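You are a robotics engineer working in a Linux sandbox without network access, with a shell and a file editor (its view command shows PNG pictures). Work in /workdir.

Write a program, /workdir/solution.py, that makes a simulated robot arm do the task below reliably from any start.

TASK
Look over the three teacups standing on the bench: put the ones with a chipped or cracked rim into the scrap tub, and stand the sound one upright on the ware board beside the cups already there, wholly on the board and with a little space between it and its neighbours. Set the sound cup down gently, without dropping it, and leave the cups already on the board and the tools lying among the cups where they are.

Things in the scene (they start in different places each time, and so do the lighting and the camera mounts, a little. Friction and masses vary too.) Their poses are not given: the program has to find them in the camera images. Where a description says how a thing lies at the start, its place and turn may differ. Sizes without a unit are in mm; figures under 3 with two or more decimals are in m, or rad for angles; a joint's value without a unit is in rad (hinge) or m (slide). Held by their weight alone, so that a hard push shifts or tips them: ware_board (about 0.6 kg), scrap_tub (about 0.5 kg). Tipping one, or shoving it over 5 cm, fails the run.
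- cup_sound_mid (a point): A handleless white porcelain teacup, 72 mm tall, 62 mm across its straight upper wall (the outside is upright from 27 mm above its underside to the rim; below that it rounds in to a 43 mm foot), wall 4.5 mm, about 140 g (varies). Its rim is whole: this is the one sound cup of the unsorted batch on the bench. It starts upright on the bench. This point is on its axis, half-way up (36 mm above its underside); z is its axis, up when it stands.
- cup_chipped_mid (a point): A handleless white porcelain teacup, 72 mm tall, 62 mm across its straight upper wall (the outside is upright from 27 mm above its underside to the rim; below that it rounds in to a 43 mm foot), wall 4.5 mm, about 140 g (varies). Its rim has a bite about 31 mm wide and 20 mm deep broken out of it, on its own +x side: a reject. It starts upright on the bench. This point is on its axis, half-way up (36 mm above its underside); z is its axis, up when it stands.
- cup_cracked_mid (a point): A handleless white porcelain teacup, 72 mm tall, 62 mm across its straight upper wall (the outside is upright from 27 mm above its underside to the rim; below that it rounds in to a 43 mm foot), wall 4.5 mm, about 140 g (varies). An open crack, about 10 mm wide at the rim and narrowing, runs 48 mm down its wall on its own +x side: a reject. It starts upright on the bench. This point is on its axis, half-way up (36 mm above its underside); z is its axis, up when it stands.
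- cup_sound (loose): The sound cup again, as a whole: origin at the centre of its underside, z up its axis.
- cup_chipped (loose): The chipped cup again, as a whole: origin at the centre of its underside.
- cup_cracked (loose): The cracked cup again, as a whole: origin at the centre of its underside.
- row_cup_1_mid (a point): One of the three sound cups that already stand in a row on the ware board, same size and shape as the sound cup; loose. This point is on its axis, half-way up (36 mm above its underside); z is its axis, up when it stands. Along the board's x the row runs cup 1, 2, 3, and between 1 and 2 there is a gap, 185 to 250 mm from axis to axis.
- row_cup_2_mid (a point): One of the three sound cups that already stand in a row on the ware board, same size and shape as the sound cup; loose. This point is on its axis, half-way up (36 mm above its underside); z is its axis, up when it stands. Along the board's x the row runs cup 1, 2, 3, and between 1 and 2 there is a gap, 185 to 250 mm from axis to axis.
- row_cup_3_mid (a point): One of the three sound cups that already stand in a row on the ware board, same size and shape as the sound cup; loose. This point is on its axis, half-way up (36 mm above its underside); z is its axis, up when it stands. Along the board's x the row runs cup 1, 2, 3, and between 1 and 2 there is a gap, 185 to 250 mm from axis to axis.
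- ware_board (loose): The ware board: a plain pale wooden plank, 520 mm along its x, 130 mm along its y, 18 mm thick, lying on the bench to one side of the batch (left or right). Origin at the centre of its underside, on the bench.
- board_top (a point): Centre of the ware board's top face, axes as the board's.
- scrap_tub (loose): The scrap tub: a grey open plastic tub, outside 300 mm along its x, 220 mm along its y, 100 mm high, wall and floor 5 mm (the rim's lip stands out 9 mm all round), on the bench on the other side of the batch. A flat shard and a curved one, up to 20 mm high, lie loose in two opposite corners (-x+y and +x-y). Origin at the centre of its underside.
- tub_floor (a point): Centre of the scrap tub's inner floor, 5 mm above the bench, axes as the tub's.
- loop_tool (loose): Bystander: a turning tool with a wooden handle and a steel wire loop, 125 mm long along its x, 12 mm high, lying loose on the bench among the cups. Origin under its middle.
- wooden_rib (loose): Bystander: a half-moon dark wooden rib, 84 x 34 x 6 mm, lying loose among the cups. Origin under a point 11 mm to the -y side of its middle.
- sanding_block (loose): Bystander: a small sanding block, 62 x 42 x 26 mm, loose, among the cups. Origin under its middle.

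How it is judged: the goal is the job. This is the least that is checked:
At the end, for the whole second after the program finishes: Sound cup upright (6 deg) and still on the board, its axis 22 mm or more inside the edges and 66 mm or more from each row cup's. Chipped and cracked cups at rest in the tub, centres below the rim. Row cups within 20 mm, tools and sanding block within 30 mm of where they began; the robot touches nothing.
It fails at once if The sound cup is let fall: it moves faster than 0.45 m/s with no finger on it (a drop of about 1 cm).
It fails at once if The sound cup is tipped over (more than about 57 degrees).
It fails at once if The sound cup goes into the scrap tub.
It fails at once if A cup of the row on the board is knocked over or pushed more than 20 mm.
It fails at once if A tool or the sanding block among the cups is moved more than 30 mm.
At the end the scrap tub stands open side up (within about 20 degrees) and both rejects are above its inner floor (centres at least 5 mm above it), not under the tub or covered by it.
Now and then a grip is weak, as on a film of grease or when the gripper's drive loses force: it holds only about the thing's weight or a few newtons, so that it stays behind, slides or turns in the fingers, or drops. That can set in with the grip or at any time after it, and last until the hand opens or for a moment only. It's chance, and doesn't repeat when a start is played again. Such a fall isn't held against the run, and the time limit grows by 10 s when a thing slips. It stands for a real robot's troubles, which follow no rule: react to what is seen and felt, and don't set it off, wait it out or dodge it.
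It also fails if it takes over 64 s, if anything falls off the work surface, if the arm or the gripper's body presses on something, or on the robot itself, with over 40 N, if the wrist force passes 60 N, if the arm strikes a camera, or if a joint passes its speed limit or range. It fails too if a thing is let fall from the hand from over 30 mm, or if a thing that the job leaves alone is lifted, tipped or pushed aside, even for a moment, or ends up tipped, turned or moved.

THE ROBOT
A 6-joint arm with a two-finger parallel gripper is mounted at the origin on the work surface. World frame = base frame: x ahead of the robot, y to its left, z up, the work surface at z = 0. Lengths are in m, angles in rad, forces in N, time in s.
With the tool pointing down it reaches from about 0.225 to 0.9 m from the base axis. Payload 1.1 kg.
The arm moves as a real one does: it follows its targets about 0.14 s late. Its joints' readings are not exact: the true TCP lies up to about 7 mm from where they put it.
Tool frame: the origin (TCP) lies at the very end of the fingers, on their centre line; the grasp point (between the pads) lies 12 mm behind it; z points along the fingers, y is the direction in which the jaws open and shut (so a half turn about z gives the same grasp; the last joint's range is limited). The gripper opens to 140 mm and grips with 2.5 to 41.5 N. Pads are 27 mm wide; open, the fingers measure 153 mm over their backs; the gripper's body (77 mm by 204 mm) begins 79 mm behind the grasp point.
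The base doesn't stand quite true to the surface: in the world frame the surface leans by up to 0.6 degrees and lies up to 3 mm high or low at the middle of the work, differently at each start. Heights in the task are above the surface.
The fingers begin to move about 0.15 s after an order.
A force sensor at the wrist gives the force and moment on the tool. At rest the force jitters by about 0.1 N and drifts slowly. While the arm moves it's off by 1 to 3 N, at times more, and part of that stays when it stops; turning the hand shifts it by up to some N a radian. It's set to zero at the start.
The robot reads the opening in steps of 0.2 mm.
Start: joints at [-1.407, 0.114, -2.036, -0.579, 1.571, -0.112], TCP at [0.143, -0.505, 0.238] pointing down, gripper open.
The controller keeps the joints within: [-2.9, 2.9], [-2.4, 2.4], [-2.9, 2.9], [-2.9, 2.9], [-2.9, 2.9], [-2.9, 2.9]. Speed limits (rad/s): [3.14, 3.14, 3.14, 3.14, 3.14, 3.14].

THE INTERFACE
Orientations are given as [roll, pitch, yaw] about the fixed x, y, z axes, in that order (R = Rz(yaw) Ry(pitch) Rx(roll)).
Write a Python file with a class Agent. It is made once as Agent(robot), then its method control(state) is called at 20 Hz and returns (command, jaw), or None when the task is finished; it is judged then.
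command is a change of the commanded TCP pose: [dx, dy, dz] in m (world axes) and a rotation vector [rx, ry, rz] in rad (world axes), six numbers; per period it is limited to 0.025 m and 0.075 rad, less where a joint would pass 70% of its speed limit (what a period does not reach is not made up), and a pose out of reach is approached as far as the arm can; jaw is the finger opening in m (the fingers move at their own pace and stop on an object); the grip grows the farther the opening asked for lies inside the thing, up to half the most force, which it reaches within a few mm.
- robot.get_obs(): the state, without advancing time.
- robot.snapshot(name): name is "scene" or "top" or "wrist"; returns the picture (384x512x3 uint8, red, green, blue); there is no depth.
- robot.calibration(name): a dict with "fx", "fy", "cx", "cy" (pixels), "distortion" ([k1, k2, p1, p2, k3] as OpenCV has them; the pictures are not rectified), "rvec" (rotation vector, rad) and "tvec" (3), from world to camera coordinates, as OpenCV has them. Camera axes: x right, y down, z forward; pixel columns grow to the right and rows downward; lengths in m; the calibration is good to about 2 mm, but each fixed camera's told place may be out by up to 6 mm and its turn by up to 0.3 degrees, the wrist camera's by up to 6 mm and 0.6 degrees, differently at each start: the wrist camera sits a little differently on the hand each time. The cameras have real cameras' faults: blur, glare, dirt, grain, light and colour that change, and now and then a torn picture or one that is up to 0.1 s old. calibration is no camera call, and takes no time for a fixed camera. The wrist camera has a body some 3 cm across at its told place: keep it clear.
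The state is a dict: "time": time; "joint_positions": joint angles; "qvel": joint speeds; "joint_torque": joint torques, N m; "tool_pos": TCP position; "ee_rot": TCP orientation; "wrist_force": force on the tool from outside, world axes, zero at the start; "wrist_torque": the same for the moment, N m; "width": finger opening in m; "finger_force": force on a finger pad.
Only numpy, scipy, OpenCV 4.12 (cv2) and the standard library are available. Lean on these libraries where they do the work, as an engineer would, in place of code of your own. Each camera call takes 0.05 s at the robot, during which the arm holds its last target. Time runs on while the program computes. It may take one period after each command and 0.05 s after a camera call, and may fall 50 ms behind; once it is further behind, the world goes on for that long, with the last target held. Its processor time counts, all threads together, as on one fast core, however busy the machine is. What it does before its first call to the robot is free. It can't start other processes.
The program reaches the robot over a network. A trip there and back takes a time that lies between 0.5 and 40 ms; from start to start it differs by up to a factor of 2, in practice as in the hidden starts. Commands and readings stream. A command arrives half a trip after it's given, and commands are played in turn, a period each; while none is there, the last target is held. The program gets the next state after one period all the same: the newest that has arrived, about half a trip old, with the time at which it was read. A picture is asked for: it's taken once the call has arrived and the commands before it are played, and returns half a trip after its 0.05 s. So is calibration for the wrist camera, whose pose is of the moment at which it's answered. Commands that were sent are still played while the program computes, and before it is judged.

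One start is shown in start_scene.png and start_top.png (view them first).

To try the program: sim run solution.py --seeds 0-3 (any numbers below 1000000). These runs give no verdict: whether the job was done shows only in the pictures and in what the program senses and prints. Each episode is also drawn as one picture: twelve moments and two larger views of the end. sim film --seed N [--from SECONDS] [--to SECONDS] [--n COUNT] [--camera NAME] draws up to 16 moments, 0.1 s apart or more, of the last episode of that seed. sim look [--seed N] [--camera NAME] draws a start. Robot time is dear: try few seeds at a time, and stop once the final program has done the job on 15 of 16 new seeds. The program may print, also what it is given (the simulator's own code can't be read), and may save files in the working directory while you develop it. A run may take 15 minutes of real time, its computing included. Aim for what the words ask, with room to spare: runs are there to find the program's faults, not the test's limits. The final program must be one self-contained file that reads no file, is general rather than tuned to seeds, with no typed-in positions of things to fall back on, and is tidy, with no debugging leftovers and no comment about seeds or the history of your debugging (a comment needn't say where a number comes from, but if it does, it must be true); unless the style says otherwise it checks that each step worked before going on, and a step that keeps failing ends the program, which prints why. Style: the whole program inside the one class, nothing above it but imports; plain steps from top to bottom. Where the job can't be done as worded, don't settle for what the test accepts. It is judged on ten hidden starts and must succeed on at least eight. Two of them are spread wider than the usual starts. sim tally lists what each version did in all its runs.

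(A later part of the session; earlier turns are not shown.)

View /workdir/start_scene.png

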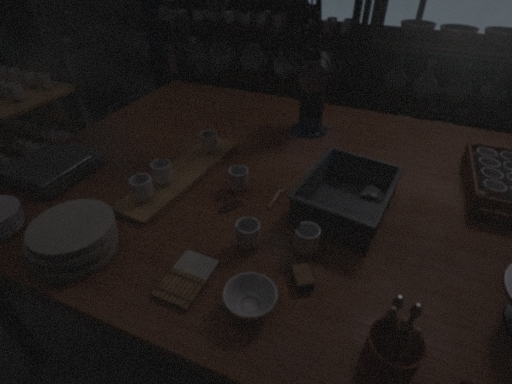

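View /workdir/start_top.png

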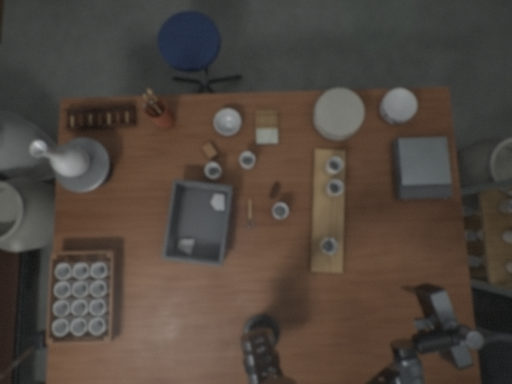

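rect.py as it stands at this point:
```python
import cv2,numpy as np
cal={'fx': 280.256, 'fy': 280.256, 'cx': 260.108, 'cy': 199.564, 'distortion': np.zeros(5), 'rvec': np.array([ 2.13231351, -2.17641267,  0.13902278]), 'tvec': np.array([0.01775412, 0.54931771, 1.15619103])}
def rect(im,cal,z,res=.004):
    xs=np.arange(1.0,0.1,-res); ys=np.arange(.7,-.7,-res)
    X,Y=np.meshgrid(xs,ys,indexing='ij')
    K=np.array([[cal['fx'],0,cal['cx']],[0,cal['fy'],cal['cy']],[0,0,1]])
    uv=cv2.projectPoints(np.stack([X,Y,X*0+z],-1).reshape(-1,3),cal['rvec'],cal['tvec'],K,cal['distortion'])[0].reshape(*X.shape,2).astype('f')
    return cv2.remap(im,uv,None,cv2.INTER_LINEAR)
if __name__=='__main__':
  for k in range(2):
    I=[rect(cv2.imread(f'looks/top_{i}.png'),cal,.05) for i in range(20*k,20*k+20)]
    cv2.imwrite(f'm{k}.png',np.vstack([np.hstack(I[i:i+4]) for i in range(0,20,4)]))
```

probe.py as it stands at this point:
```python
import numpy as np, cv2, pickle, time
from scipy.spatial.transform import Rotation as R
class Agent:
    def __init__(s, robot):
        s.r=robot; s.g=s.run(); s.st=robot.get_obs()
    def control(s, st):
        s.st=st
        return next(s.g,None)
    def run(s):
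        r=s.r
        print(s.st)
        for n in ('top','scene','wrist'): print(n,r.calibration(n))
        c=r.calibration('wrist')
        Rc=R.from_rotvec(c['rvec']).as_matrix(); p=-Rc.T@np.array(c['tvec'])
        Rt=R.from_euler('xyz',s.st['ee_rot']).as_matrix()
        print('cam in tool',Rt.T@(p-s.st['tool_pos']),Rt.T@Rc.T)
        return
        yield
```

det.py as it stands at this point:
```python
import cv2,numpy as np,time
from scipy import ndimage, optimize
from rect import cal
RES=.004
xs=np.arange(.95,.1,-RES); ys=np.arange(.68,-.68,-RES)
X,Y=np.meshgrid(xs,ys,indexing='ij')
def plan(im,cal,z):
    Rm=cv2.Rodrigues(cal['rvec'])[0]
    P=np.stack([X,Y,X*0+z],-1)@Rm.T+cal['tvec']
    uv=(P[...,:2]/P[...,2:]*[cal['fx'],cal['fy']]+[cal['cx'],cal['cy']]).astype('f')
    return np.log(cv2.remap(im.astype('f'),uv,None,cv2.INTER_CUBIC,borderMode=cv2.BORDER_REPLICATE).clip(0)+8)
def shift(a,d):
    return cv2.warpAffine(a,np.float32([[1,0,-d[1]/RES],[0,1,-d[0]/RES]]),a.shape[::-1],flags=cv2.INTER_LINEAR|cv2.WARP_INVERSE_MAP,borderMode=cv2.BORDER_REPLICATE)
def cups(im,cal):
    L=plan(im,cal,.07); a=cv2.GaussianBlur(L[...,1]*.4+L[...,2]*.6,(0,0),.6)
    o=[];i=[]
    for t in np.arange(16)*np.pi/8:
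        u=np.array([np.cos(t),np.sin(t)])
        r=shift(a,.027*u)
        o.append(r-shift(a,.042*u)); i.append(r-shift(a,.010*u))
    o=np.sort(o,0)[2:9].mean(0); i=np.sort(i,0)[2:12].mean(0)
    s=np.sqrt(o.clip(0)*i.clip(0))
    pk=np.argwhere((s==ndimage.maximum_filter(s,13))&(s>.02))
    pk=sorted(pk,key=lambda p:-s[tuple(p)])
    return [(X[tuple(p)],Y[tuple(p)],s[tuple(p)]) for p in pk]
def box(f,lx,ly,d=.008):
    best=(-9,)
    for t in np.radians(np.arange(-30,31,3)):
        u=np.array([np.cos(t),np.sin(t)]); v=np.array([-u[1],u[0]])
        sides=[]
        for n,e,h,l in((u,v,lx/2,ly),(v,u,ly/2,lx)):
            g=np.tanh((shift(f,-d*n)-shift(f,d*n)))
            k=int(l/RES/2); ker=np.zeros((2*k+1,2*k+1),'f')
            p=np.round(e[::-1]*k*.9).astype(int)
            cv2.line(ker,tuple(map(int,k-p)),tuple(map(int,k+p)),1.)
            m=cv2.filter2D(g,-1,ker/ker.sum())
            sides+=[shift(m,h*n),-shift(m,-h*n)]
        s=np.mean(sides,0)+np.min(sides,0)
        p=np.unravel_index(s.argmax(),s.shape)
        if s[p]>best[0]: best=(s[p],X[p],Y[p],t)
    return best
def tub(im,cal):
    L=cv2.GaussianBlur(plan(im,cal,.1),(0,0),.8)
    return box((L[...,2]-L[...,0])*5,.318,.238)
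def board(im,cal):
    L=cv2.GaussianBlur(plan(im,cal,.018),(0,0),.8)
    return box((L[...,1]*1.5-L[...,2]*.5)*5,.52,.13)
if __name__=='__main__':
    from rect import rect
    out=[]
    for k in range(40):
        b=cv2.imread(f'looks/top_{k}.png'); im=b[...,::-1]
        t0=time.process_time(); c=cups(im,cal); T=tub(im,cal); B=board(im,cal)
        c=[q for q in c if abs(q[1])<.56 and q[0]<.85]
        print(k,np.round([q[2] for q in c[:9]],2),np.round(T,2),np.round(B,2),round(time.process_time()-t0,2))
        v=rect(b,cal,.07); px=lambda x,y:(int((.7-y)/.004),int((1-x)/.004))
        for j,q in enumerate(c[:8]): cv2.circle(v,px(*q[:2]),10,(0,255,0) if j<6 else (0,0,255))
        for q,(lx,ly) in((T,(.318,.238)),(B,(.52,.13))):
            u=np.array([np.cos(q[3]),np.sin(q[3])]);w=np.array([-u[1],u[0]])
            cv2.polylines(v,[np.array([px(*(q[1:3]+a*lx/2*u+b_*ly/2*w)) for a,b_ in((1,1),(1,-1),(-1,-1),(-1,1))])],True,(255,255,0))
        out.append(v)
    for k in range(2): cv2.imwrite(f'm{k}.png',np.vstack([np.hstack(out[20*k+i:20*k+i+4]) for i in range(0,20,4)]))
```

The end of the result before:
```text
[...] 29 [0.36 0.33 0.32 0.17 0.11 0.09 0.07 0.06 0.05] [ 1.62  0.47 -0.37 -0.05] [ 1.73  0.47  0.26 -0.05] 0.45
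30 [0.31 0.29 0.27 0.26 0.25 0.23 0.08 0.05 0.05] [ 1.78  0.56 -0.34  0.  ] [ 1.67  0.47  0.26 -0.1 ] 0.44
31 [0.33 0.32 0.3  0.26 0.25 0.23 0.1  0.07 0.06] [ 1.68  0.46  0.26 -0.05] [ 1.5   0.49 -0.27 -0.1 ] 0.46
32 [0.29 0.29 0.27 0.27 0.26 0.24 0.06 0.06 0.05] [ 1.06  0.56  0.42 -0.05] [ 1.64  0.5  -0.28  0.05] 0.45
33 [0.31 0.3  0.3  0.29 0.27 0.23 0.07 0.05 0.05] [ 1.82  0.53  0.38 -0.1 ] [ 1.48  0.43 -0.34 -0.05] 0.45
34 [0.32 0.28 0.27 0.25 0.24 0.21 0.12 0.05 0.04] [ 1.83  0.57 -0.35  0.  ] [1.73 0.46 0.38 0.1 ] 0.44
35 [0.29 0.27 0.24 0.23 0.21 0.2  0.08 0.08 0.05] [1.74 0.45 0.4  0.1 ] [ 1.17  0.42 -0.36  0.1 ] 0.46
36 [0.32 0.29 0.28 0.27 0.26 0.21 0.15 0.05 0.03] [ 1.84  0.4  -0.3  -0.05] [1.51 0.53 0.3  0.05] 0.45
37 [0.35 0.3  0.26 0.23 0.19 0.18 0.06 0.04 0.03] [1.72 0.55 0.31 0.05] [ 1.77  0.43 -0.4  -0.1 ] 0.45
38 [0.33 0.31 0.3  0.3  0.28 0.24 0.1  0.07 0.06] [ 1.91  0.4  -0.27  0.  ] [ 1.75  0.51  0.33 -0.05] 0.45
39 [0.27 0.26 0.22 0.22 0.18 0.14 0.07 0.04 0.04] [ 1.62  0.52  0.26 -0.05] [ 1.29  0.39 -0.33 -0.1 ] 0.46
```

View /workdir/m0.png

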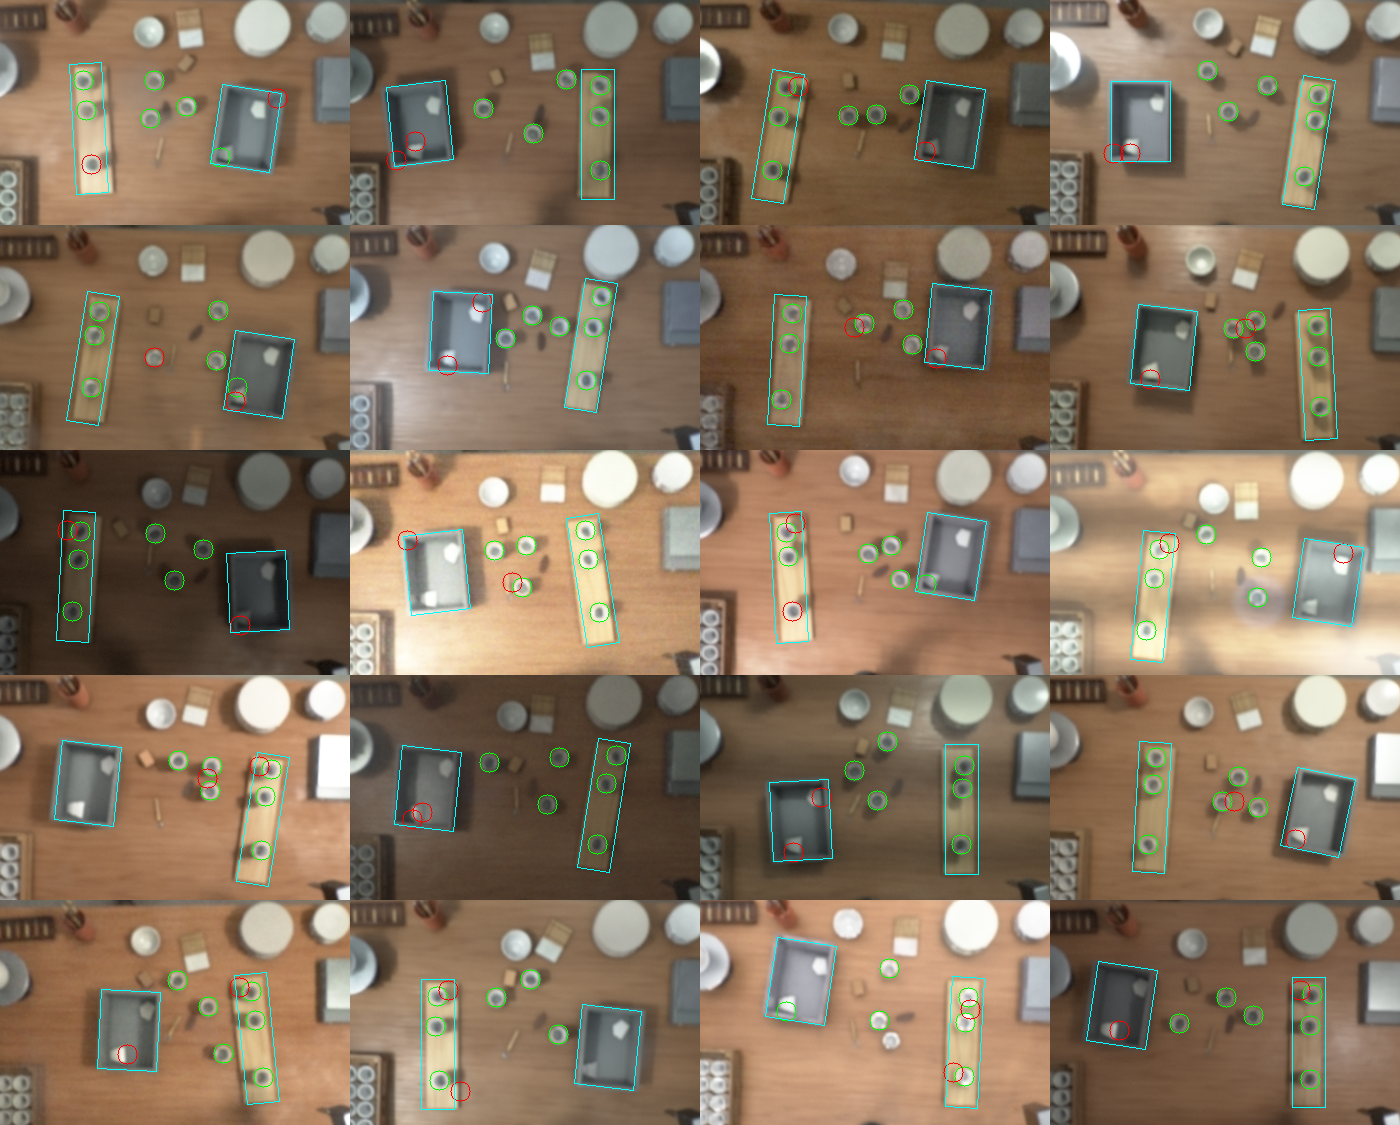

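```bash
cd /workdir; python3 - <<'E'
s=open('det.py').read()
a=s.index('def cups'); b=s.index('def box')
s=s[:a]+'''def cups(im,cal):
    L=cv2.GaussianBlur(plan(im,cal,.07),(0,0),.6); a=L[...,2]; c=cv2.GaussianBlur(L[...,2]-L[...,0],(0,0),.8)
    o=[];i=[];h=[]
    for t in np.arange(16)*np.pi/8:
        u=np.array([np.cos(t),np.sin(t)])
        r=shift(a,.026*u)
        o.append(r-shift(a,.042*u)); i.append(r-shift(a,.008*u)); h.append(shift(c,.02*u)-shift(c,.044*u))
    o=np.sort(o,0)[2:10].mean(0); i=np.sort(i,0)[2:14].mean(0); h=np.sort(h,0)[2:10].mean(0)
    s=np.cbrt(o.clip(0)*(i+.05).clip(0)*h.clip(0))
    pk=np.argwhere((s==ndimage.maximum_filter(s,21))&(s>.02))
    pk=sorted(pk,key=lambda p:-s[tuple(p)])
    return [(X[tuple(p)],Y[tuple(p)],s[tuple(p)]) for p in pk]
'''+s[b:]
open('det.py','w').write(s)
E
python3 det.py | cut -c1-55
```

View /workdir/m1.png

```text
0 [0.32 0.23 0.22 0.21 0.14 0.13 0.12 0.12 0.12] [ 1.79
1 [0.39 0.36 0.35 0.27 0.27 0.25 0.15 0.13 0.1 ] [1.82 
2 [0.47 0.46 0.42 0.34 0.3  0.3  0.13 0.08 0.08] [ 1.9 
3 [0.34 0.31 0.31 0.28 0.23 0.21 0.13 0.1  0.08] [1.61 
4 [0.34 0.33 0.32 0.28 0.27 0.23 0.13 0.09 0.07] [ 1.83
5 [0.35 0.34 0.33 0.3  0.3  0.26 0.1  0.1  0.09] [ 1.44
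6 [0.39 0.34 0.33 0.28 0.26 0.25 0.16 0.13 0.12] [ 1.67
7 [0.38 0.37 0.33 0.31 0.27 0.25 0.1  0.1  0.08] [ 1.77
8 [0.44 0.43 0.42 0.33 0.33 0.3  0.14 0.13 0.11] [ 1.82
9 [0.36 0.36 0.33 0.27 0.27 0.27 0.12 0.11 0.09] [1.45 
10 [0.38 0.37 0.35 0.26 0.25 0.21 0.17 0.13 0.11] [ 1.8
11 [0.32 0.28 0.23 0.23 0.2  0.19 0.08 0.07 0.06] [ 1.3
12 [0.46 0.43 0.42 0.3  0.26 0.24 0.11 0.11 0.1 ] [ 1.7
13 [0.35 0.35 0.32 0.32 0.31 0.3  0.08 0.08 0.07] [ 1.0
14 [0.37 0.33 0.32 0.29 0.28 0.23 0.1  0.1  0.09] [1.73
15 [0.34 0.34 0.33 0.3  0.3  0.3  0.13 0.11 0.07] [ 1.7
16 [0.41 0.4  0.38 0.26 0.25 0.2  0.12 0.11 0.1 ] [ 1.9
17 [0.41 0.39 0.36 0.25 0.24 0.2  0.12 0.1  0.09] [ 1.5
18 [0.31 0.28 0.26 0.26 0.24 0.24 0.12 0.1  0.1 ] [ 1.7
19 [0.4  0.35 0.34 0.24 0.24 0.22 0.11 0.08 0.07] [ 1.7
20 [0.41 0.38 0.36 0.32 0.3  0.29 0.1  0.1  0.09] [1.77
21 [0.34 0.32 0.31 0.31 0.27 0.22 0.15 0.11 0.11] [ 1.8
22 [0.36 0.34 0.3  0.28 0.19 0.18 0.14 0.11 0.1 ] [1.76
23 [0.42 0.39 0.38 0.37 0.33 0.32 0.16 0.11 0.07] [ 1.6
24 [0.45 0.44 0.41 0.32 0.31 0.3  0.16 0.15 0.12] [ 1.8
25 [0.36 0.34 0.28 0.27 0.27 0.25 0.12 0.11 0.1 ] [ 1.6
26 [0.4  0.36 0.35 0.32 0.31 0.3  0.1  0.09 0.08] [ 1.7
27 [0.38 0.37 0.35 0.33 0.33 0.33 0.14 0.13 0.1 ] [ 1.8
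28 [0.44 0.39 0.39 0.34 0.32 0.29 0.2  0.1  0.09] [ 1.8
29 [0.44 0.4  0.39 0.23 0.17 0.17 0.13 0.12 0.11] [ 1.6
30 [0.4  0.38 0.36 0.31 0.31 0.28 0.13 0.13 0.12] [ 1.7
31 [0.36 0.34 0.33 0.29 0.29 0.27 0.11 0.1  0.1 ] [ 1.6
32 [0.37 0.35 0.31 0.3  0.3  0.28 0.1  0.1  0.07] [ 1.0
33 [0.39 0.38 0.37 0.33 0.31 0.3  0.13 0.11 0.1 ] [ 1.8
34 [0.4  0.36 0.33 0.33 0.31 0.28 0.15 0.11 0.1 ] [ 1.8
35 [0.33 0.32 0.3  0.29 0.26 0.25 0.14 0.1  0.07] [1.74
36 [0.38 0.36 0.34 0.32 0.31 0.26 0.13 0.12 0.1 ] [ 1.8
37 [0.41 0.37 0.33 0.27 0.24 0.24 0.14 0.12 0.1 ] [1.72
38 [0.4  0.37 0.37 0.33 0.32 0.29 0.16 0.11 0.1 ] [ 1.9
39 [0.34 0.3  0.26 0.26 0.23 0.19 0.12 0.11 0.09] [ 1.6
```

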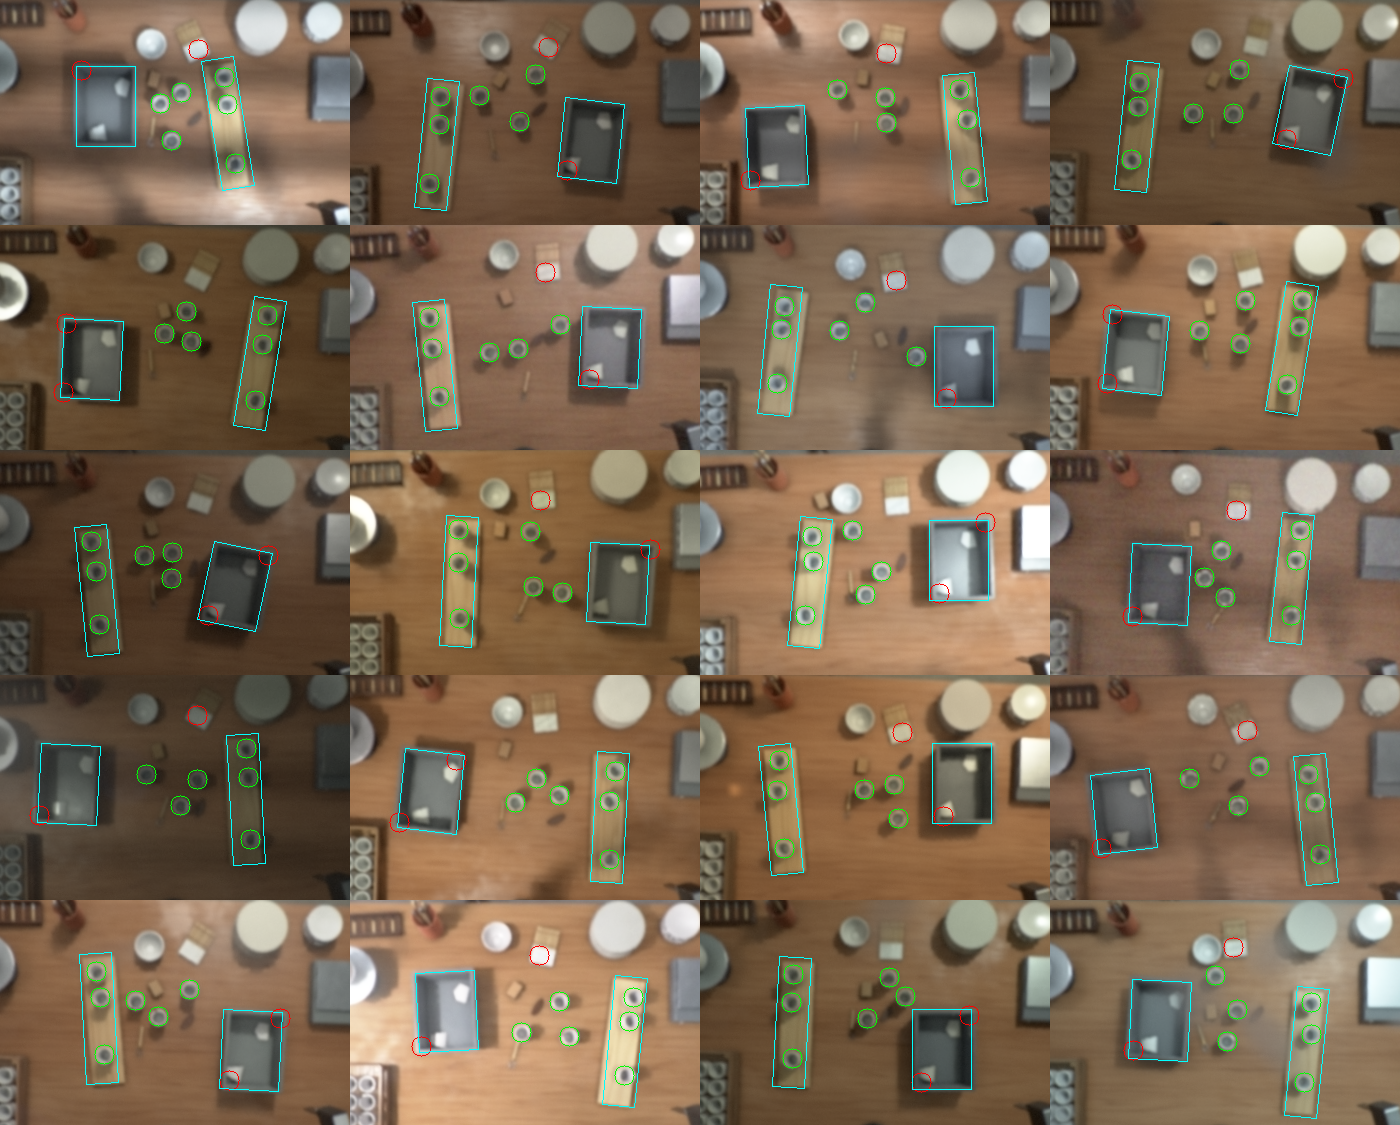

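```bash
cd /workdir; (sed -e '/^if __name__/,$d' -e '/from rect/d' det.py; cat <<'E'
import pickle,os
from scipy.spatial.transform import Rotation as R
class Agent:
    def __init__(s, robot):
        s.r=robot; s.g=s.run(); s.st=robot.get_obs(); s.log=[]; s.pics=[]
        s.p=s.st['tool_pos'].copy(); s.R=R.from_euler('xyz',s.st['ee_rot']); s.jaw=.14
    def control(s, st):
        s.st=st; s.log.append((st,s.p.copy(),s.jaw))
        return next(s.g,None)
    def move(s,p,yaw,v=.45):
        p=np.array(p); R1=R.from_euler('xyz',[np.pi,0,yaw]); rv=(R1*s.R.inv()).as_rotvec(); d=p-s.p
        n=int(max(np.linalg.norm(d)/v*1.5,np.linalg.norm(rv)/1.4*1.5,.4)*20)+1
        t=np.linspace(0,1,n+1); 
        for k in np.diff(3*t**2-2*t**3):
            s.p=s.p+k*d
            yield np.r_[k*d,k*rv],s.jaw
        s.R=R1
    def wait(s,n):
        for _ in range(n): yield np.zeros(6),s.jaw
    def snap(s,n,tag):
        s.pics.append((n,tag,s.r.snapshot(n),s.r.calibration(n),s.r.get_obs()))
        return s.pics[-1][2:4]
    def run(s):
        im,c=s.snap('top',0); s.snap('top',0); s.snap('scene',0); s.snap('wrist','start')
        C=cups(im,c);T=tub(im,c);B=board(im,c)
        def loc(q,b):
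            d=np.array(q[:2])-b[1:3]; return np.abs([d[0]*np.cos(b[3])+d[1]*np.sin(b[3]),-d[0]*np.sin(b[3])+d[1]*np.cos(b[3])])
        C=[q for q in C if abs(q[1])<.4 and q[0]<.85 and not (loc(q,T)<[.165,.125]).all() and not (loc(q,B)<[.27,.07]).all()][:3]
        C.sort(key=lambda q:q[1]); print(np.round(C,3))
        m=np.mean(C,0)
        yield from s.move([m[0]-.04,m[1],.25],0); yield from s.wait(8); s.snap('wrist','all')
        for i,q in enumerate(C):
            yield from s.move([q[0]-.055,q[1]-.0155,.14],0); yield from s.wait(8); s.snap('wrist',i)
        q=C[-1]
        yield from s.move([q[0],q[1],.12],0); yield from s.wait(8); s.snap('wrist','over')
        s.jaw=.1; yield from s.wait(12); s.snap('wrist','over')
        s.jaw=.0; yield from s.wait(30); s.snap('wrist','over')
        pickle.dump(dict(pics=s.pics,log=s.log,C=C),open(f'd/a{len(os.listdir("d"))}.pk','wb'))
E
) > probe.py; sim run probe.py --seeds 0-2; ls d
python3 -c "
import pickle,cv2,numpy as np
for k in range(3):
    D=pickle.load(open(f'd/a{k}.pk','rb'))
    I=[p[2][...,::-1] for p in D['pics'] if p[0]=='wrist'][1:]
    I=I[:5]+I[6:]
    cv2.imwrite(f'm{k}.png',np.vstack([np.hstack(I[:3]),np.hstack(I[3:6])]))
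"
```

View /workdir/m0.png

View /workdir/m1.png

```text
seed 0: ran (11.12 s, 0.42 s of it while the program computed)
  peaks (forces smoothed over 0.04 s; joint_speed as a share of its limit): {'wrist_N': 1.86, 'joint_speed': 0.36}
  printed:
    [[ 0.578 -0.06   0.325]
     [ 0.678  0.072  0.219]
     [ 0.53   0.084  0.224]]
seed 1: ran (11.82 s, 0.45 s of it while the program computed)
  peaks (forces smoothed over 0.04 s; joint_speed as a share of its limit): {'wrist_N': 1.52, 'joint_speed': 0.34}
  printed:
    [[ 0.682 -0.164  0.357]
     [ 0.466 -0.028  0.356]
     [ 0.566  0.168  0.385]]
seed 2: ran (11.18 s, 0.49 s of it while the program computed)
  peaks (forces smoothed over 0.04 s; joint_speed as a share of its limit): {'wrist_N': 1.74, 'joint_speed': 0.33}
  printed:
    [[ 0.634 -0.148  0.461]
     [ 0.55  -0.016  0.474]
     [ 0.542  0.096  0.408]]
seed 0 drawn, picture: /workdir/pics/film_4_0.png
seed 1 drawn, picture: /workdir/pics/film_4_1.png
seed 2 drawn, picture: /workdir/pics/film_4_2.png
3 run
a0.pk
a1.pk
a2.pk
```

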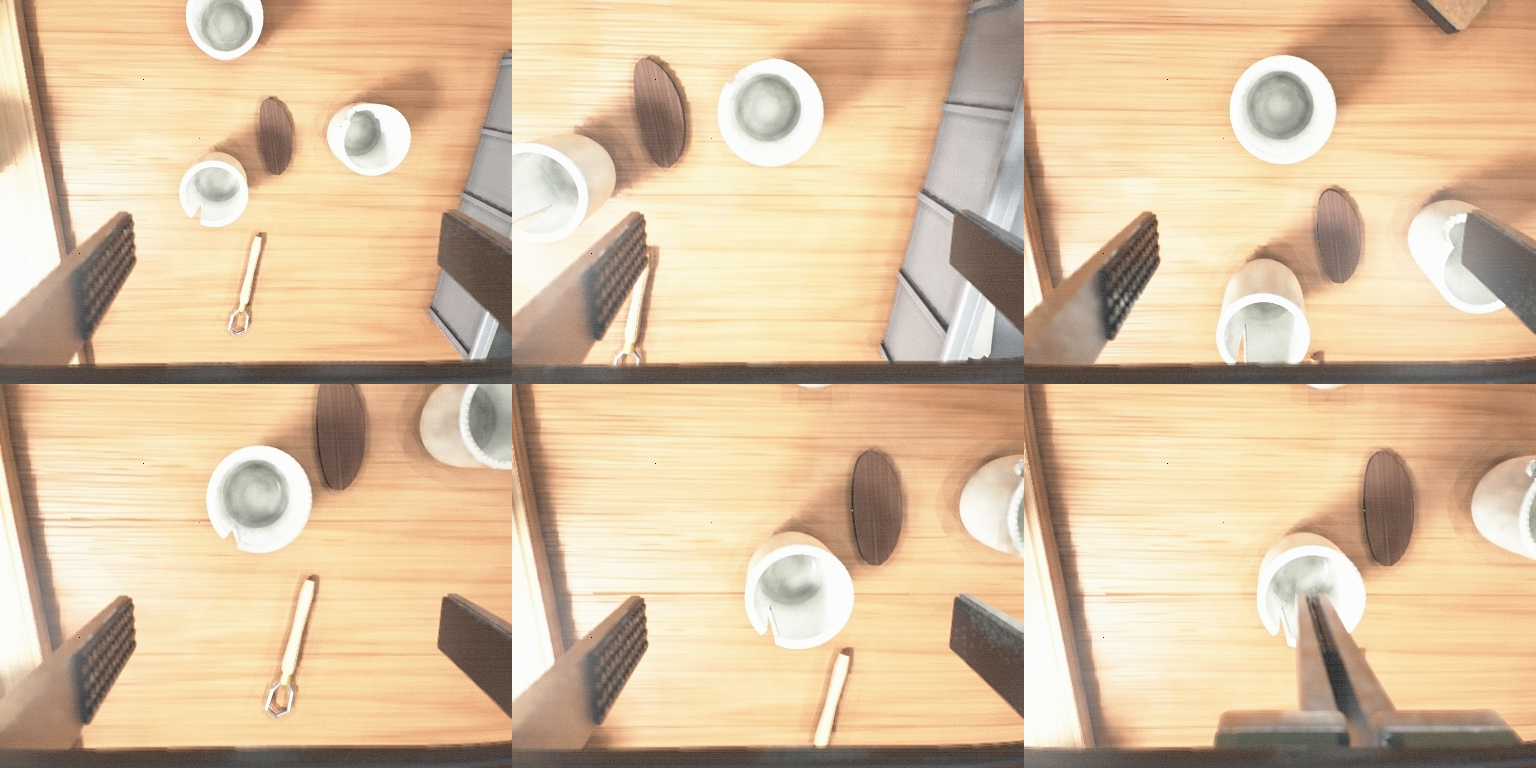

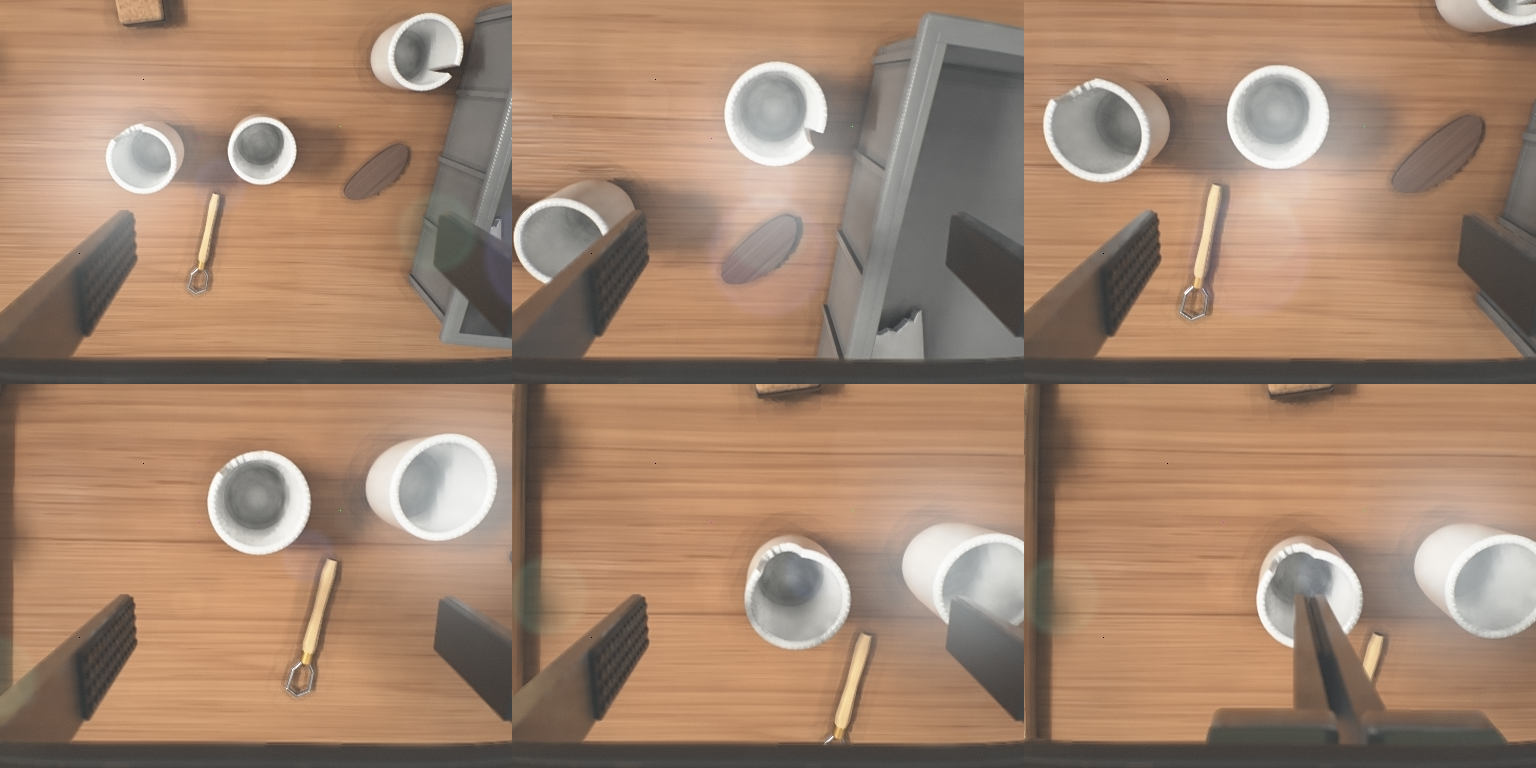

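```bash
cd /workdir; python3 -c "
import pickle,cv2,numpy as np
np.set_printoptions(precision=4,suppress=True,linewidth=200)
D=pickle.load(open('d/a0.pk','rb'))
for st,p,j in D['log'][::2]: print(round(st['time'],2),(st['tool_pos']-p)*1000,st['ee_rot'],np.round(st['wrist_force'],1),j,st['width'],round(st['finger_force'],1))
from scipy.spatial.transform import Rotation as R
for n,t,im,c,st in D['pics']:
    if n=='wrist':
        Rc=R.from_rotvec(c['rvec']).as_matrix(); p=-Rc.T@np.array(c['tvec']); Rt=R.from_euler('xyz',st['ee_rot']).as_matrix()
        print(Rt.T@(p-st['tool_pos']),st['time'],st['joint_positions'])
"; sim film --seed 1 --from 5 --to 10 --n 4 --camera scene
```

View /workdir/pics/film_4_1.png

```text
0.0 [0. 0. 0.] [-3.1415  0.001  -1.295 ] [0. 0. 0.] 0.14 0.13959 0.0
0.8 [-2.2699 -2.9622 -0.023 ] [-3.1415  0.0009 -1.295 ] [-0.2  0.1  0.1] 0.14 0.13959 0.0
0.9 [ -7.8492 -10.6672   0.4813] [ 3.1415 -0.0003 -1.292 ] [-0.7 -0.9 -0. ] 0.14 0.13959 0.0
1.0 [-13.6937 -18.2594   0.2286] [ 3.1415 -0.0003 -1.2774] [-0.2 -0.3 -0.8] 0.14 0.13959 0.0
1.1 [-18.8743 -24.8249  -0.209 ] [-3.1416  0.0002 -1.2504] [-0.4 -0.5 -0.4] 0.14 0.13959 0.0
1.2 [-23.352  -30.8008  -0.3271] [-3.1416  0.0001 -1.2119] [ 0.8  0.9 -0.6] 0.14 0.13959 0.0
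1.3 [-27.3748 -36.3026  -0.2961] [ 3.1416 -0.0002 -1.1638] [-2.2 -0.7 -0.5] 0.14 0.13959 0.0
1.4 [-30.8037 -41.3153  -0.1232] [ 3.1414 -0.0015 -1.1069] [-0.4  1.8 -0.9] 0.14 0.13959 0.0
1.5 [-33.5981 -45.5861   0.1149] [ 3.1411 -0.003  -1.0424] [ 0.2  1.2 -0.1] 0.14 0.13959 0.0
1.6 [-35.9089 -48.7397   0.1152] [ 3.1411 -0.0033 -0.9705] [-0.4  1.4  0.8] 0.14 0.13959 0.0
1.7 [-37.6247 -51.1398   0.1516] [ 3.1411 -0.0037 -0.8944] [-0.3  0.1 -0.3] 0.14 0.13959 0.0
1.8 [-38.7603 -52.7473   0.1981] [ 3.1411 -0.0041 -0.8143] [-1.9  1.1 -0.6] 0.14 0.13959 0.0
1.9 [-39.3238 -53.5501   0.2535] [ 3.1411 -0.0045 -0.7315] [ 0.4 -0.4  0. ] 0.14 0.13959 0.0
2.0 [-39.7577 -53.1404  -0.1355] [ 3.1413 -0.0039 -0.6474] [-0.2 -0.5  0.7] 0.14 0.13959 0.0
2.1 [-39.6143 -52.0293  -0.1407] [ 3.1413 -0.0039 -0.563 ] [-1.   0.1  1.7] 0.14 0.13959 0.0
2.2 [-38.6305 -50.3385  -0.0731] [ 3.1414 -0.0033 -0.48  ] [-2.6 -1.1  0.4] 0.14 0.13959 0.0
2.3 [-37.1403 -47.7702  -0.1977] [ 3.1415 -0.002  -0.3996] [-0.6  1.7  1.5] 0.14 0.13959 0.0
2.4 [-34.8827 -44.4352  -0.2299] [ 3.1416 -0.0014 -0.323 ] [-0.5 -0.4 -1.3] 0.14 0.13959 0.0
2.5 [-31.668  -40.3469  -0.0396] [ 3.1416 -0.0022 -0.2516] [-1.6 -0.2 -0.6] 0.14 0.13959 0.0
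2.6 [-27.7357 -35.4047   0.2226] [ 3.1415 -0.0033 -0.1875] [-1.3 -1.4 -0.1] 0.14 0.13959 0.0
2.7 [-23.5189 -29.5398   0.2189] [ 3.1415 -0.0029 -0.1305] [-0.7  1.3 -1.2] 0.14 0.13959 0.0
2.8 [-18.6311 -22.8731   0.2568] [ 3.1415 -0.0028 -0.0822] [ 0.7  0.1 -1.6] 0.14 0.13959 0.0
2.9 [-13.101  -15.4179   0.3163] [ 3.1415 -0.0026 -0.0441] [ 0.  -0.8  0.5] 0.14 0.13959 0.0
3.0 [-6.7463 -7.4439  0.3402] [ 3.1416 -0.0021 -0.018 ] [-1.3 -1.6  0.5] 0.14 0.13959 0.0
3.1 [-2.0671 -1.9479  0.2546] [ 3.1416 -0.0016 -0.0047] [-0.1  0.8  0.2] 0.14 0.13959 0.0
3.2 [-0.7397 -0.6208  0.2411] [ 3.1416 -0.0012 -0.0012] [-1.  -0.6 -0.1] 0.14 0.13959 0.0
3.3 [-0.4118 -0.5806  0.4104] [ 3.1415 -0.0014 -0.0008] [-0.8 -0.5 -0.1] 0.14 0.13959 0.0
3.4 [-0.2342 -0.5893  0.4519] [ 3.1415 -0.0015 -0.0008] [-0.9 -0.5  0. ] 0.14 0.13959 0.0
3.58 [2.7292 8.771  9.7827] [ 3.1416 -0.001  -0.0001] [-1.  -0.6  0.1] 0.14 0.13959 0.0
3.68 [ 9.6175 27.5813 29.694 ] [ 3.1413 -0.0059  0.0037] [-0.3  0.6  1.7] 0.14 0.13959 0.0
3.78 [13.9655 40.1834 42.648 ] [ 3.141  -0.0075  0.0051] [-0.4 -0.2  2.3] 0.14 0.13959 0.0
3.88 [14.3832 41.8272 43.6926] [ 3.1409 -0.0054  0.0044] [ 0.4 -0.3 -0.1] 0.14 0.13959 0.0
3.98 [10.6952 31.7688 32.48  ] [ 3.1412 -0.0017  0.0024] [-2.3 -0.6  0.7] 0.14 0.13959 0.0
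4.08 [ 3.667  12.8512 11.8506] [-3.1411  0.0032 -0.0003] [-0.8 -3.1 -0.8] 0.14 0.13959 0.0
4.18 [-0.1689  2.9932  1.0787] [-3.1404  0.0057 -0.0016] [-0.9 -2.1 -1.1] 0.14 0.13959 0.0
4.28 [0.429  0.6306 0.5671] [ 3.1415  0.0005 -0.    ] [-0.7 -0.5 -0. ] 0.14 0.13959 0.0
4.38 [0.9098 0.3998 0.8931] [ 3.1409 -0.0019  0.0012] [-0.9 -0.4 -0.1] 0.14 0.13959 0.0
4.58 [-1.5348 -2.2394  0.511 ] [ 3.1412 -0.0015  0.0013] [-0.9 -0.3 -0.2] 0.14 0.13959 0.0
4.67 [-14.6737 -19.4294   0.5077] [ 3.1411 -0.0017 -0.0011] [-1.8 -2.  -0.5] 0.14 0.13959 0.0
4.78 [-28.2961 -38.1052   0.8538] [ 3.141  -0.0022 -0.0043] [-2.7 -2.7  0.3] 0.14 0.13959 0.0
4.88 [-35.0876 -48.3016   1.0549] [ 3.1411 -0.0026 -0.0042] [-1.3 -2.7 -0.1] 0.14 0.13959 0.0
4.97 [-33.9691 -47.4378   0.9876] [ 3.1413 -0.0026 -0.0024] [-0.4 -1.7  0.1] 0.14 0.13959 0.0
5.08 [-24.652  -34.9089   0.7194] [ 3.1416 -0.0026 -0.0001] [-0.3 -0.9 -2.2] 0.14 0.13959 0.0
5.17 [ -9.3364 -13.7203   0.2453] [-3.1412 -0.0025  0.0022] [-0.3 -1.6 -1.3] 0.14 0.13959 0.0
5.28 [-1.9662 -2.7913 -0.2642] [-3.1412 -0.0017  0.0029] [-0.3 -0.3 -0.3] 0.14 0.13959 0.0
5.38 [-0.825  -0.8483 -0.1044] [-3.1412 -0.0009  0.0008] [-0.9  0.  -0.1] 0.14 0.13959 0.0
5.47 [-0.5287 -0.8786  0.1931] [-3.1414 -0.0009 -0.0007] [-1.  -0.4 -0. ] 0.14 0.13959 0.0
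5.66 [ 4.024  -1.2525  0.5721] [-3.1416 -0.0015 -0.0011] [-0.6 -0.3 -0.1] 0.14 0.13959 0.0
5.76 [29.9794 -3.3042  0.1264] [ 3.1415 -0.0006 -0.0013] [ 0.9 -1.2  0.2] 0.14 0.13959 0.0
5.86 [55.1427 -5.2786 -0.8959] [ 3.1415  0.0001 -0.0015] [ 0.9 -1.5 -0.2] 0.14 0.13959 0.0
5.96 [62.9585 -5.7813 -0.8927] [ 3.1415  0.0012 -0.0014] [1.4 0.1 0.7] 0.14 0.13959 0.0
6.06 [49.8653 -4.5201 -0.1309] [ 3.1415  0.0013 -0.001 ] [-0.4 -0.1  0.1] 0.14 0.13959 0.0
6.16 [19.8663 -1.9689  0.4977] [ 3.1415  0.001  -0.0003] [-3.6 -0.3  0.8] 0.14 0.13959 0.0
6.26 [ 4.0788 -0.6353  0.9449] [ 3.1415 -0.0002  0.0001] [-3.1 -0.9  0.4] 0.14 0.13959 0.0
6.36 [ 1.5721 -0.3943  0.8267] [ 3.1416 -0.0016 -0.0002] [-0.8 -0.3 -0.2] 0.14 0.13959 0.0
6.46 [ 1.2759 -0.4025  0.5927] [ 3.1416 -0.0017 -0.0004] [-0.8 -0.4 -0.2] 0.14 0.13959 0.0
6.65 [-1.3611 -0.9472  0.7226] [ 3.1415 -0.0007 -0.0005] [-0.7 -0.5 -0.2] 0.14 0.13959 0.0
6.75 [-13.3851  -3.9967   4.704 ] [ 3.1414 -0.0003 -0.0004] [-1.4 -0.6  0.5] 0.14 0.13959 0.0
6.85 [-23.7287  -6.7546   8.7653] [ 3.1414 -0.0009 -0.0004] [-0.5 -0.9  1.5] 0.14 0.13959 0.0
6.95 [-24.6265  -7.1527   9.3244] [ 3.1415 -0.001  -0.0002] [-1.4 -0.4  0.9] 0.14 0.13959 0.0
7.05 [-15.4939  -4.5712   5.1976] [3.1414 0.0006 0.0001] [-0.3 -1.1  0.7] 0.14 0.13959 0.0
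7.15 [-4.7237 -1.4455  0.2868] [3.1414 0.0021 0.0004] [0.3 0.6 0.5] 0.14 0.13959 0.0
7.25 [-1.4393 -0.4324 -0.7887] [3.1414 0.0018 0.0003] [-0.9 -0.1 -0.6] 0.14 0.13959 0.0
7.35 [-0.6695 -0.2667 -0.2638] [3.1414 0.0002 0.0001] [-0.5 -0.2  0.4] 0.14 0.13959 0.0
7.45 [-0.4435 -0.2573 -0.1029] [ 3.1414 -0.0002 -0.    ] [-0.8 -0.4  0.1] 0.14 0.13959 0.0
7.63 [-0.1424 -0.2428  0.1118] [ 3.1415 -0.0007 -0.0001] [-0.8 -0.5  0. ] 0.1 0.13959 0.0
7.73 [-0.0486 -0.2384  0.1804] [ 3.1415 -0.0009 -0.0001] [-0.7 -0.2  0.1] 0.1 0.137214 0.0
7.83 [ 0.0006 -0.2364  0.2152] [ 3.1415 -0.001  -0.0001] [-0.9 -0.3  0.1] 0.1 0.11939399999999999 0.0
7.93 [ 0.035  -0.2339  0.2402] [ 3.1415 -0.0011 -0.0001] [-0.6 -0.2 -0.1] 0.1 0.103158 0.0
8.03 [ 0.0519 -0.234   0.2513] [ 3.1415 -0.0011 -0.0001] [-0.9 -0.5 -0.1] 0.1 0.10038599999999999 0.0
8.13 [ 0.0615 -0.2324  0.2587] [ 3.1415 -0.0011 -0.0001] [-0.6 -0.4 -0.4] 0.1 0.09999 0.0
8.32 [ 0.0716 -0.2335  0.2657] [ 3.1415 -0.0011 -0.0001] [-0.7 -0.2 -0. ] 0.0 0.09999 0.0
8.42 [ 0.0719 -0.2332  0.2653] [ 3.1415 -0.0011 -0.0001] [-0.6 -0.3 -0.1] 0.0 0.09741599999999999 0.0
8.52 [ 0.0746 -0.2332  0.2688] [ 3.1415 -0.0011 -0.0001] [-0.9 -0.4 -0.2] 0.0 0.07979399999999999 0.0
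8.62 [ 0.0738 -0.232   0.2675] [ 3.1415 -0.0011 -0.0001] [-0.9 -0.6  0. ] 0.0 0.05860799999999999 0.0
8.72 [ 0.0748 -0.2322  0.2684] [ 3.1415 -0.0011 -0.0001] [-0.7 -0.4 -0. ] 0.0 0.036828 0.0
8.82 [ 0.0755 -0.2338  0.2673] [ 3.1415 -0.0011 -0.0001] [-1.  -0.3 -0.3] 0.0 0.015047999999999999 0.0
8.92 [ 0.0751 -0.2316  0.2678] [ 3.1415 -0.0011 -0.0001] [-0.9 -0.4 -0.1] 0.0 0.00198 0.0
9.02 [ 0.0758 -0.2333  0.2698] [ 3.1415 -0.0011 -0.0001] [-0.7 -0.3  0. ] 0.0 0.000396 0.0
9.12 [ 0.0741 -0.2331  0.2682] [ 3.1415 -0.0011 -0.0001] [-0.7 -0.5 -0.2] 0.0 0.000396 0.0
9.22 [ 0.0755 -0.2325  0.2689] [ 3.1415 -0.0011 -0.0001] [-0.8 -0.5  0.1] 0.0 0.000396 0.0
9.32 [ 0.0755 -0.2332  0.2678] [ 3.1415 -0.0011 -0.0001] [-0.8 -0.4 -0.2] 0.0 0.000396 0.0
9.42 [ 0.0761 -0.2325  0.2689] [ 3.1415 -0.0011 -0.0001] [-0.7 -0.3 -0.2] 0.0 0.000396 0.0
9.52 [ 0.0767 -0.2341  0.2696] [ 3.1415 -0.0011 -0.0001] [-0.8 -0.5 -0.1] 0.0 0.000396 0.0
9.62 [ 0.0743 -0.2329  0.2677] [ 3.1415 -0.0011 -0.0001] [-0.7 -0.4 -0. ] 0.0 0.000396 0.0
9.72 [ 0.0752 -0.2318  0.2685] [ 3.1415 -0.0011 -0.0001] [-0.9 -0.4 -0.1] 0.0 0.000396 0.0
[ 0.0672 -0.0155 -0.1721] 0.2833 [-1.407   0.1138 -2.0357 -0.5778  1.5708 -0.112 ]
[ 0.0672 -0.0155 -0.1721] 3.4833 [-0.0492  0.1642 -1.9396 -0.5343  1.5708 -0.0485]
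[ 0.0672 -0.0155 -0.1721] 4.525 [-0.2535  0.2926 -2.1472 -0.8707  1.5707 -0.255 ]
[ 0.0672 -0.0156 -0.1721] 5.6083 [-0.005   0.4608 -1.8754 -0.7668  1.5709 -0.0039]
[ 0.0672 -0.0156 -0.1721] 6.6 [ 0.0198  0.206  -2.274  -0.9102  1.5707  0.0203]
[ 0.0672 -0.0156 -0.1721] 7.5333 [ 0.0472  0.3492 -2.1436 -0.9225  1.5706  0.0473]
[ 0.0672 -0.0155 -0.1721] 8.2167 [ 0.0472  0.3492 -2.143  -0.9225  1.5706  0.0473]
[ 0.0672 -0.0156 -0.1721] 9.8083 [ 0.0472  0.3492 -2.143  -0.9225  1.5706  0.0473]
picture: /workdir/pics/part_0_1.png
```

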